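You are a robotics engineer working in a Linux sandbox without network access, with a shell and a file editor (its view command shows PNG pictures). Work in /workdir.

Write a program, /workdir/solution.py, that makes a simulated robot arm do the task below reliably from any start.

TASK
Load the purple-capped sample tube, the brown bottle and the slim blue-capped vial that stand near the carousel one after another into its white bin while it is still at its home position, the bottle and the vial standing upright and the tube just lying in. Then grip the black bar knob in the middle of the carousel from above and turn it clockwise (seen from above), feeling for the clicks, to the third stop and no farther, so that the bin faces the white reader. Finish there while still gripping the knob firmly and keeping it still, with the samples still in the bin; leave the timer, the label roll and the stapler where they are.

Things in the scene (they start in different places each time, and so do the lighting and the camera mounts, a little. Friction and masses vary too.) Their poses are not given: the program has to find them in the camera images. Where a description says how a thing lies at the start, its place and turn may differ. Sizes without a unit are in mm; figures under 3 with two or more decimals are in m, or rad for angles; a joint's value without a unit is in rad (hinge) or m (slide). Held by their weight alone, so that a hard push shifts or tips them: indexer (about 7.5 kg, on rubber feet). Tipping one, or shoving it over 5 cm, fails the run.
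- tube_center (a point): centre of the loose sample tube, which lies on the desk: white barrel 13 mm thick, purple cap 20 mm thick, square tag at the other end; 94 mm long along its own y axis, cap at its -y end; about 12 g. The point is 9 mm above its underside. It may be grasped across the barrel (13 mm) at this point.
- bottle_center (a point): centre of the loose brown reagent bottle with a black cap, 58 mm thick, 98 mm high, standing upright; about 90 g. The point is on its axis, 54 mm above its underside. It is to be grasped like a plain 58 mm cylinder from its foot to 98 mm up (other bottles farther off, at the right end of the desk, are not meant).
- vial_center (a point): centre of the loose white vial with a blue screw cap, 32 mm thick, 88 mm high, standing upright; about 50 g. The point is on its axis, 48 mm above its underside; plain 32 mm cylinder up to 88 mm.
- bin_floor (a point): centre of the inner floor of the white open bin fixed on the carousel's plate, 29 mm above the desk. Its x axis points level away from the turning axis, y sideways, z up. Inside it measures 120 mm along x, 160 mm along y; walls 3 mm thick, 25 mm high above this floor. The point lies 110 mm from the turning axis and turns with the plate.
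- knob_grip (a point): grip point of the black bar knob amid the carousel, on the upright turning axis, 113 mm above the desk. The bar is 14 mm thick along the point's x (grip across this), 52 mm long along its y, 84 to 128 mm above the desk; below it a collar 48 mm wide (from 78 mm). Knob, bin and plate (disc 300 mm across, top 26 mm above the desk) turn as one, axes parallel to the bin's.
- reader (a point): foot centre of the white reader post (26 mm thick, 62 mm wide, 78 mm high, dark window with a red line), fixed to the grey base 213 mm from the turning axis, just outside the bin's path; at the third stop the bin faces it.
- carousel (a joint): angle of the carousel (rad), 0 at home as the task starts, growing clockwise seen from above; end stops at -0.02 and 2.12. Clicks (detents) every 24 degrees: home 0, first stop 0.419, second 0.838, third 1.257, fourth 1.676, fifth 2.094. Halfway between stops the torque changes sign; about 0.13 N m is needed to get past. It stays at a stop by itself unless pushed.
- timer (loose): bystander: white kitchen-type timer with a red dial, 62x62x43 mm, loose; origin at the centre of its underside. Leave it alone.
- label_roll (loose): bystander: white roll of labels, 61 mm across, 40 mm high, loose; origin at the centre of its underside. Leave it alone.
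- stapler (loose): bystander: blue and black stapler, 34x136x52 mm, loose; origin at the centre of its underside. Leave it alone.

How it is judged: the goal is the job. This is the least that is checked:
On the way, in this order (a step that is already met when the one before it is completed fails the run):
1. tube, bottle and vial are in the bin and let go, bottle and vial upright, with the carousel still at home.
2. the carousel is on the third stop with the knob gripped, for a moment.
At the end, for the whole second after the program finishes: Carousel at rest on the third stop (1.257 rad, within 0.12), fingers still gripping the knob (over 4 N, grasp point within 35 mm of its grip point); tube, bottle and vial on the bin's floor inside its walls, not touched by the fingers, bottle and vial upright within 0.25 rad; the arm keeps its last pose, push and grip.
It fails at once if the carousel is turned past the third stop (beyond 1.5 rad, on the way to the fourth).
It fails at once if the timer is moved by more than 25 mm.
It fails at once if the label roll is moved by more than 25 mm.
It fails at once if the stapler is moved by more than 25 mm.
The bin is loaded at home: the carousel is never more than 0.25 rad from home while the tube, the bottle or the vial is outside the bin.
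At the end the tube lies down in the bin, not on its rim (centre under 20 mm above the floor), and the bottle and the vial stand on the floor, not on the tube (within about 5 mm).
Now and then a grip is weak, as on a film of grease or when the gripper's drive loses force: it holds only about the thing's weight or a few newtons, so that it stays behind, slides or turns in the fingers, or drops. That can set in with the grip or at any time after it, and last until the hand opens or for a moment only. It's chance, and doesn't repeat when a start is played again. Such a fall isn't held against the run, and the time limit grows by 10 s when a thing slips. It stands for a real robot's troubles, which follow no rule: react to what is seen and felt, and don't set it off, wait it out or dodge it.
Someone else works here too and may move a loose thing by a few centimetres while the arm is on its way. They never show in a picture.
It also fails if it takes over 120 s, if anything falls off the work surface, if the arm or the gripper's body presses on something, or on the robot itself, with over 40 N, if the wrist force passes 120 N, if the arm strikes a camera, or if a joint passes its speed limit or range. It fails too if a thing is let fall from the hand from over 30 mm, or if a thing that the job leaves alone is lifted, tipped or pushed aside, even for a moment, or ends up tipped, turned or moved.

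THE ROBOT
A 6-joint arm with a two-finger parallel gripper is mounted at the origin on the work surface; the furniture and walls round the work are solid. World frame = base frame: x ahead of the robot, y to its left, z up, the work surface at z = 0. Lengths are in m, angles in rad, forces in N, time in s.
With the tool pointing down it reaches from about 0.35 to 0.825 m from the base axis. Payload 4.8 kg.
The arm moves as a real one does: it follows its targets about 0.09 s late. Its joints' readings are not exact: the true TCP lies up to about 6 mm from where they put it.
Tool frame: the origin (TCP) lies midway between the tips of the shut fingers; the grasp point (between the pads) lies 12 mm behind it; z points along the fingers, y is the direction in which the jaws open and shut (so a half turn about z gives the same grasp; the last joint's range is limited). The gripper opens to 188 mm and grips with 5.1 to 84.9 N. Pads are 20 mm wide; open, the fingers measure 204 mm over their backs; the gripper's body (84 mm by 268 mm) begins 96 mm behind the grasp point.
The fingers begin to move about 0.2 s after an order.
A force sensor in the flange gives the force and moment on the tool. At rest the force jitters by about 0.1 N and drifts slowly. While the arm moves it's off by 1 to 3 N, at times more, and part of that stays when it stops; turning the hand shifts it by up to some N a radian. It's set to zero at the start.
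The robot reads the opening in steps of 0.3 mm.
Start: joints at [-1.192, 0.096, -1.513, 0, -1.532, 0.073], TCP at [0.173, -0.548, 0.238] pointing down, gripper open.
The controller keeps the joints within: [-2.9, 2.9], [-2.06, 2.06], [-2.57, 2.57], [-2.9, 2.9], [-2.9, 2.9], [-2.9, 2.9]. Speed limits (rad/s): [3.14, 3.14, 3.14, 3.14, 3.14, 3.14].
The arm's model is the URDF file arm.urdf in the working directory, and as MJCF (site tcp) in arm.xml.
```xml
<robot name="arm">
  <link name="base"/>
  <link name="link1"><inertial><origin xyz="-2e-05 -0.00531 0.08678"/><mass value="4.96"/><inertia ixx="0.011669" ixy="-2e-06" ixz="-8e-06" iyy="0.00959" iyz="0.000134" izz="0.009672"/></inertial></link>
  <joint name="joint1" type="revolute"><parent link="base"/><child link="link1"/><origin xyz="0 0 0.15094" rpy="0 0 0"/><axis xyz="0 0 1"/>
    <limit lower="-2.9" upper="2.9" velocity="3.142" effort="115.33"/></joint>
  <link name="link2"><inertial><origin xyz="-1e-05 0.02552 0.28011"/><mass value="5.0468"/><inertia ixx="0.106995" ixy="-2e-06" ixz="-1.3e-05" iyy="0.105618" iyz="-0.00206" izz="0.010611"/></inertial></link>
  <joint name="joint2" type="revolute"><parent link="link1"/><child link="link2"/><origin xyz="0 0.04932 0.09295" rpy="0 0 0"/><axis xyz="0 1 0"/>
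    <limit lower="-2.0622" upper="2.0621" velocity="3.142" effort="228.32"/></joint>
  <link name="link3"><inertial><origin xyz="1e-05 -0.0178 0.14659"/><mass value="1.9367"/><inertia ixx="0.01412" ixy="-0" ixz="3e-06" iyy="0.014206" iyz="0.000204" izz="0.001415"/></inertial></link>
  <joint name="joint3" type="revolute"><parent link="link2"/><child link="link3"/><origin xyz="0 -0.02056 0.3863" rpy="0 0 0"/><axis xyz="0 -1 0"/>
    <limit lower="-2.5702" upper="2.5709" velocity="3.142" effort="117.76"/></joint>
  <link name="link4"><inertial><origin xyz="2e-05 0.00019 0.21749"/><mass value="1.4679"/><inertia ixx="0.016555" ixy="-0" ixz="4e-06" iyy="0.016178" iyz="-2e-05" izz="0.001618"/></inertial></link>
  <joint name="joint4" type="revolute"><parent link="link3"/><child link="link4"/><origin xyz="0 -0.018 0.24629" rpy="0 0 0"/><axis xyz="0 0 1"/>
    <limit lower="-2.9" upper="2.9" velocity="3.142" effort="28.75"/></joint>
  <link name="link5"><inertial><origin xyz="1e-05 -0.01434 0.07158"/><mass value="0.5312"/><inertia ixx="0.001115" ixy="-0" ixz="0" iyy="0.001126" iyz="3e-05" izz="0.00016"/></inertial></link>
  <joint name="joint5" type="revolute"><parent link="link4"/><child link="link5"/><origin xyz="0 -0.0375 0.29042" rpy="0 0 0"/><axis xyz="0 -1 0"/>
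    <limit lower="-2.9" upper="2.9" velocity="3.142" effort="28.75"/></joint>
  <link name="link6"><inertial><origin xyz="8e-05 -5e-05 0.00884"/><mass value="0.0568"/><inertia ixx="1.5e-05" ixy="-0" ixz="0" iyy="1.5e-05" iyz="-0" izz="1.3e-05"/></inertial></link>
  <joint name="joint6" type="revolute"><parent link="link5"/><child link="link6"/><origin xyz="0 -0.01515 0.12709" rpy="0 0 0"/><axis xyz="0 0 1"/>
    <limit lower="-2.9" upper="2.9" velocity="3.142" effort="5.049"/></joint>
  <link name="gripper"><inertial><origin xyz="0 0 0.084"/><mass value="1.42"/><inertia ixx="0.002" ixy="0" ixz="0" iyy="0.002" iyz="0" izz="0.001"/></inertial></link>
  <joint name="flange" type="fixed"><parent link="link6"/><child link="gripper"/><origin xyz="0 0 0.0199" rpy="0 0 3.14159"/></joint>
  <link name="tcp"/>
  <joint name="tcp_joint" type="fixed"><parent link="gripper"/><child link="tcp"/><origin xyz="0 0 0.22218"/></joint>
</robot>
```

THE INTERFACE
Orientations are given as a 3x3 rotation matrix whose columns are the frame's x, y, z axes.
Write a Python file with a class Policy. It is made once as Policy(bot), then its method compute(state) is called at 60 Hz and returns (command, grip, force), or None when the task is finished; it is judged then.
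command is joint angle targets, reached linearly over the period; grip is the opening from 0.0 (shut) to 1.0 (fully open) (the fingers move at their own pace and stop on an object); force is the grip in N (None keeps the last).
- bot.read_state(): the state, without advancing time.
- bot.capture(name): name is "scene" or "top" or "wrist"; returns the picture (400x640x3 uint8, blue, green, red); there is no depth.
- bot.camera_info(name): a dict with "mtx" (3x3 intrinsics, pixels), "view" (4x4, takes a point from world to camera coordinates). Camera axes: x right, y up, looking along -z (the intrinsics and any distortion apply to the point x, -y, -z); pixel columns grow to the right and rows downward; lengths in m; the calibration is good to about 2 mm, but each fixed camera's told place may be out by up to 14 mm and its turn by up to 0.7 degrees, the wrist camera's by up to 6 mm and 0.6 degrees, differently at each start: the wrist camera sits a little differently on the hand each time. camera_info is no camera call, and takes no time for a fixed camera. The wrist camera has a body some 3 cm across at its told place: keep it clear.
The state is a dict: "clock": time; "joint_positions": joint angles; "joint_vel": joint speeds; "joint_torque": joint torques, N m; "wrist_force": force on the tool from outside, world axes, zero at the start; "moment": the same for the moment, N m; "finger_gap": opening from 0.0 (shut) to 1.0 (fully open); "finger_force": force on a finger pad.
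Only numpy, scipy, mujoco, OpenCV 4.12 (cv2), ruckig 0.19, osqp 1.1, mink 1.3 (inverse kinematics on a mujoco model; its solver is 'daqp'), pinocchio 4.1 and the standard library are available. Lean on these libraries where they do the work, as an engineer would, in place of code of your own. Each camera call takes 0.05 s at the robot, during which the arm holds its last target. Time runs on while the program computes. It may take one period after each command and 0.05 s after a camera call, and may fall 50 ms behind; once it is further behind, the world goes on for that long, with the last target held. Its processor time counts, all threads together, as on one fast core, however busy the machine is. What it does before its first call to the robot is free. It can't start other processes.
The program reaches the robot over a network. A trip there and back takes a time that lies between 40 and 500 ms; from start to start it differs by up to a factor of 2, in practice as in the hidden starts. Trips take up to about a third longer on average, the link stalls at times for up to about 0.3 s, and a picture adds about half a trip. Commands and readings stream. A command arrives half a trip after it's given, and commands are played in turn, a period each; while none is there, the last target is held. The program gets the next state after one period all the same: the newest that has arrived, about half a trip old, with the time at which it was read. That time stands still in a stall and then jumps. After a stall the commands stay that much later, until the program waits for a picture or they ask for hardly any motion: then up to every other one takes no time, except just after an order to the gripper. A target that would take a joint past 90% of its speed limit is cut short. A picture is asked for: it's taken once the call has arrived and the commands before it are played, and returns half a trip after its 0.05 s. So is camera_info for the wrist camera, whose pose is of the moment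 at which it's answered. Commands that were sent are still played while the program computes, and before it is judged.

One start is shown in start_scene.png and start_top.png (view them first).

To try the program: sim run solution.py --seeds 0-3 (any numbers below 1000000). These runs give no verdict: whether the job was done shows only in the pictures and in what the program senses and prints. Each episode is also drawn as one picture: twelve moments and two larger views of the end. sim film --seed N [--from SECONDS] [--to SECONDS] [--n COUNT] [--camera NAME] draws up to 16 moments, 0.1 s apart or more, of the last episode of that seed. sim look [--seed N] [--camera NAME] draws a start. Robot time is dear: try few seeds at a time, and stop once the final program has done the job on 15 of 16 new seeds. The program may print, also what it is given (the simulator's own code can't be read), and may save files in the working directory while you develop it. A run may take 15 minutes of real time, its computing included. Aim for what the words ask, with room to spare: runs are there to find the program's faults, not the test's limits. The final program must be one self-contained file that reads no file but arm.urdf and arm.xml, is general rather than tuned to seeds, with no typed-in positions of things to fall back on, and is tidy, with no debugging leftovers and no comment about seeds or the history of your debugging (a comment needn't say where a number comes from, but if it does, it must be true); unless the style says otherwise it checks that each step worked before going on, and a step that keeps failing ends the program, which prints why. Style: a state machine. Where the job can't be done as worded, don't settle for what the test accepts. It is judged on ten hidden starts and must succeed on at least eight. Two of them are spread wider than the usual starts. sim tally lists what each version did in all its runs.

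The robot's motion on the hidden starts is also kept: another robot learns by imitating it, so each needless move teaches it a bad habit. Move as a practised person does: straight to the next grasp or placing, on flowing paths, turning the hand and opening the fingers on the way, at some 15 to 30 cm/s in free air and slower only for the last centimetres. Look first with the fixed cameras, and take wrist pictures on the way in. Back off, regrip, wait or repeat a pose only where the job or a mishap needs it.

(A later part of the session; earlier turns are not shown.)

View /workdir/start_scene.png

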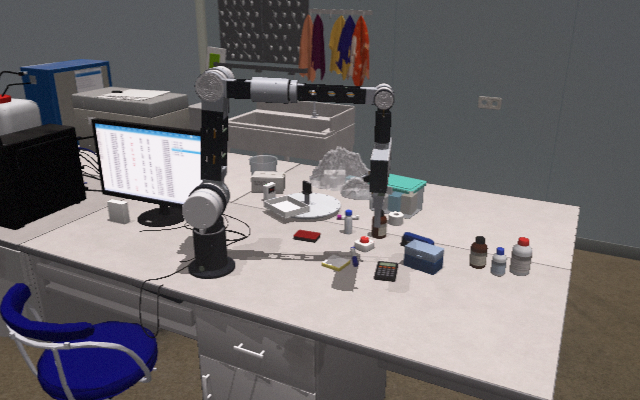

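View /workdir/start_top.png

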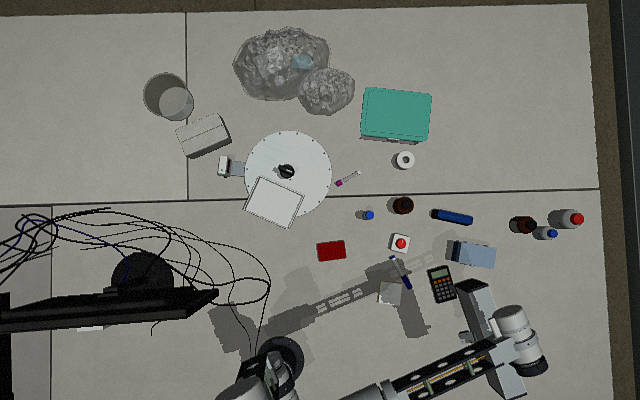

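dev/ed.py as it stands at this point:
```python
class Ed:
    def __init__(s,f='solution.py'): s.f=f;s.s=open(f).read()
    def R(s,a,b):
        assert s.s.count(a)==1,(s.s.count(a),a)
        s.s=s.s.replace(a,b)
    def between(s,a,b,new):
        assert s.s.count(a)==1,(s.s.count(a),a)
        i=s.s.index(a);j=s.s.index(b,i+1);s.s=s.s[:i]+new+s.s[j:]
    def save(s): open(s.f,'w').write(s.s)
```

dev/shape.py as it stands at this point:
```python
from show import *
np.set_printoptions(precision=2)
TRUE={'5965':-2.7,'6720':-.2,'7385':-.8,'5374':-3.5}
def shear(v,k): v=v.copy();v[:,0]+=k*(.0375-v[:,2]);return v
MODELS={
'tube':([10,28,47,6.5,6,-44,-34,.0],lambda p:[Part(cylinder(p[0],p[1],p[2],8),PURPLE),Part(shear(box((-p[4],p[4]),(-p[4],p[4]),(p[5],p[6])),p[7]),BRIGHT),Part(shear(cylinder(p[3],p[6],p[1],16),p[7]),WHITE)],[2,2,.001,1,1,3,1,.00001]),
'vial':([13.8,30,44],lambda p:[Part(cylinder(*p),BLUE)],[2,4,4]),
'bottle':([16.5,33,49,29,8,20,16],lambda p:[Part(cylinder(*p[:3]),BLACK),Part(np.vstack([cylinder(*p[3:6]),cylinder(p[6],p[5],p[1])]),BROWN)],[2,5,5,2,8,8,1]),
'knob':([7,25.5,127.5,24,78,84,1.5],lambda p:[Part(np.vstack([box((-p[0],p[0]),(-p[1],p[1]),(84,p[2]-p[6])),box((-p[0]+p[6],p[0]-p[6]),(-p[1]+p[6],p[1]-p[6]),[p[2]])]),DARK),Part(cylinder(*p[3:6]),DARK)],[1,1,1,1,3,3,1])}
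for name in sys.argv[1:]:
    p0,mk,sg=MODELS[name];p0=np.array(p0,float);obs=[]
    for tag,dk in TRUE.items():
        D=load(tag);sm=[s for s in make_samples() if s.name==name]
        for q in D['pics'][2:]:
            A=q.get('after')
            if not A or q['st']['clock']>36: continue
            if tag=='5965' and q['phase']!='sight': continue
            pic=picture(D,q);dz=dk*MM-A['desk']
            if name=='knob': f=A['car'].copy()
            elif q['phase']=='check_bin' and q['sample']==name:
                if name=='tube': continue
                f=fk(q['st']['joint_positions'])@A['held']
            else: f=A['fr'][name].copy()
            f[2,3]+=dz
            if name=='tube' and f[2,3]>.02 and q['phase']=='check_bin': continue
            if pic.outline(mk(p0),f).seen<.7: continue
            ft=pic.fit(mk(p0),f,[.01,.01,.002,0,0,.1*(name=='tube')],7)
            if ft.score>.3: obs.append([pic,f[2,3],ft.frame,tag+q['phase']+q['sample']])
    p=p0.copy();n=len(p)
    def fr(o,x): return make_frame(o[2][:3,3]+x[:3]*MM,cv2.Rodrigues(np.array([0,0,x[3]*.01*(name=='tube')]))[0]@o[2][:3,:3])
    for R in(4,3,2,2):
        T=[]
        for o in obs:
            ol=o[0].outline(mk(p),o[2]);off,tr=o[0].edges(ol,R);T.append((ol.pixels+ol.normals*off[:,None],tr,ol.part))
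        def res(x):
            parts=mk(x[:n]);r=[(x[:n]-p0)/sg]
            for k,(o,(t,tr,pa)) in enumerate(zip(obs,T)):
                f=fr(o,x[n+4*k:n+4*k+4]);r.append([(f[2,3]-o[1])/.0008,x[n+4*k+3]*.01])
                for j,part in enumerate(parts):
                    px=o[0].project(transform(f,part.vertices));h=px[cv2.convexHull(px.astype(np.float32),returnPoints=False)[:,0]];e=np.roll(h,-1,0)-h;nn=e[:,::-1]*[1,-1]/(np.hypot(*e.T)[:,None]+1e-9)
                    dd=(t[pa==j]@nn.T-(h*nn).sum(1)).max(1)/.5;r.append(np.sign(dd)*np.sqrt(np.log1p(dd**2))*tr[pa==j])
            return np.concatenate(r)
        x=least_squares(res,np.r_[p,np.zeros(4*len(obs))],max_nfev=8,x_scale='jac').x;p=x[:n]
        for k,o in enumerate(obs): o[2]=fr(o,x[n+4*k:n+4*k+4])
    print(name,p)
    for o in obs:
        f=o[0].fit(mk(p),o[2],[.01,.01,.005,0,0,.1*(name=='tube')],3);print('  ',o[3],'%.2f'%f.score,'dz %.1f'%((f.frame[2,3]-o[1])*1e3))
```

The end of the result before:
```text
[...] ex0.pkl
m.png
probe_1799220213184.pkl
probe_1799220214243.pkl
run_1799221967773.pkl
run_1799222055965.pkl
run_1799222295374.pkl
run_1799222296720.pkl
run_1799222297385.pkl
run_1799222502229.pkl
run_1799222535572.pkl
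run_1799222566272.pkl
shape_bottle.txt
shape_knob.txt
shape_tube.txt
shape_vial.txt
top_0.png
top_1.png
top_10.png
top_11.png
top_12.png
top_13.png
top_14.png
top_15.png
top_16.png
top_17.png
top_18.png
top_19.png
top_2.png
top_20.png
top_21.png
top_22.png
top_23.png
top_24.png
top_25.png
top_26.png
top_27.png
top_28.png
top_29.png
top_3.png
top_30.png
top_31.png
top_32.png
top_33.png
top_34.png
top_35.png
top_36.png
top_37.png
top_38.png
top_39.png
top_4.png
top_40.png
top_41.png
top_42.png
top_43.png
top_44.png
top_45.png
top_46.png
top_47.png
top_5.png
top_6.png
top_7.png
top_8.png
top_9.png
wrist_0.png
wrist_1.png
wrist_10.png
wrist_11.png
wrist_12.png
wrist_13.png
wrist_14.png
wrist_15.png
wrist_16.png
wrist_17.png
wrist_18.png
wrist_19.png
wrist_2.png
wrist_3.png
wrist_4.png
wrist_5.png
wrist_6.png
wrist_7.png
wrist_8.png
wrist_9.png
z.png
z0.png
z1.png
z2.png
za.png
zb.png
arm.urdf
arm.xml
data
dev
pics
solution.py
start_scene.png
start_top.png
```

```bash
cd /workdir && cp solution.py dev/v3.py && python - <<'E'
import sys; sys.path.insert(0,'dev')
from ed import Ed
e=Ed('dev/shape.py')
e.R("TRUE={'5965':-2.7,'6720':-.2,'7385':-.8,'5374':-3.5}","TRUE={'5965':-2.7,'6720':-.2,'7385':-.8,'5374':-3.5,'5572':-.3,'6272':-2}")
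e.between("'bottle':","'knob':","""'bottle':([16.7,35,51,29.2,-49,17,16],lambda p:[Part(cylinder(*p[:3]),BLACK),Part(np.vstack([cylinder(*p[3:6]),cylinder(p[6],p[5],p[1])]),TONE)],[2,3,2,1,2,6,1]),
""")
e.R("MODELS={","import os\nTONE=eval(os.environ.get('TONE','DARK'))\nMODELS={")
e.save()
E
(TONE=DARK python dev/shape.py bottle > data/s1.txt &  TONE=BROWN python dev/shape.py bottle > data/s2.txt & TONE="(-.5,-.6,.2)" python dev/shape.py bottle > data/s3.txt; wait); paste data/s1.txt data/s2.txt data/s3.txt; nproc
```

```text
bottle [ 16.56  36.63  53.02  29.12 -49.48  19.43  16.  ]	bottle [ 16.56  36.72  53.06  29.09 -49.59  19.55  16.  ]	bottle [ 16.56  36.68  53.05  29.11 -49.53  19.5   16.  ]
   5965sightbottle 0.86 dz 1.6	   5965sightbottle 0.84 dz 1.6	   5965sightbottle 0.86 dz 1.7
   6720sightbottle 0.93 dz -1.3	   6720sightbottle 0.93 dz -1.3	   6720sightbottle 0.93 dz -1.3
   6720check_binbottle 0.93 dz -0.6	   6720check_binbottle 0.93 dz -0.6	   6720check_binbottle 0.93 dz -0.6
   6720check_binvial 0.83 dz 0.3	   6720check_binvial 0.85 dz 0.3	   6720check_binvial 0.83 dz 0.3
   6720sight_knobvial 0.92 dz -3.4	   6720sight_knobvial 0.92 dz -3.4	   6720sight_knobvial 0.92 dz -3.4
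   7385sightbottle 0.88 dz -2.8	   7385sightbottle 0.87 dz -2.9	   7385sightbottle 0.88 dz -2.9
   7385check_binbottle 0.80 dz -2.8	   7385check_binbottle 0.80 dz -2.9	   7385check_binbottle 0.80 dz -2.8
   7385check_binvial 0.85 dz 1.2	   7385check_binvial 0.84 dz 1.2	   7385check_binvial 0.84 dz 1.2
   7385sight_knobvial 0.82 dz -2.2	   7385sight_knobvial 0.83 dz -2.3	   7385sight_knobvial 0.83 dz -2.2
   5374sightbottle 0.96 dz 2.1	   5374sightbottle 0.96 dz 2.1	   5374sightbottle 0.96 dz 2.1
   5374check_binbottle 0.91 dz 2.7	   5374check_binbottle 0.92 dz 2.7	   5374check_binbottle 0.91 dz 2.7
   5374check_binvial 0.88 dz 3.5	   5374check_binvial 0.90 dz 3.4	   5374check_binvial 0.89 dz 3.5
   5374sight_knobvial 0.88 dz 0.4	   5374sight_knobvial 0.88 dz 0.5	   5374sight_knobvial 0.88 dz 0.4
   5572sightbottle 0.89 dz -0.6	   5572sightbottle 0.90 dz -0.4	   5572sightbottle 0.89 dz -0.6
   5572check_binbottle 0.91 dz -0.3	   5572check_binbottle 0.90 dz -0.2	   5572check_binbottle 0.91 dz -0.3
   5572check_binvial 0.87 dz 0.6	   5572check_binvial 0.88 dz 0.6	   5572check_binvial 0.87 dz 0.5
   5572sight_knobvial 0.85 dz -2.6	   5572sight_knobvial 0.85 dz -2.6	   5572sight_knobvial 0.85 dz -2.6
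   5572sightbottle 0.77 dz 0.4	   5572sightbottle 0.78 dz 0.5	   5572sightbottle 0.77 dz 0.4
   6272sightbottle 0.89 dz 1.3	   6272sightbottle 0.88 dz 1.3	   6272sightbottle 0.89 dz 1.3
   6272check_binbottle 0.91 dz 1.3	   6272check_binbottle 0.91 dz 1.3	   6272check_binbottle 0.91 dz 1.3
   6272check_binvial 0.82 dz 1.6	   6272check_binvial 0.82 dz 1.7	   6272check_binvial 0.81 dz 1.7
   6272sight_knobvial 0.89 dz -1.0	   6272sight_knobvial 0.88 dz -0.9	   6272sight_knobvial 0.88 dz -1.0
4
```

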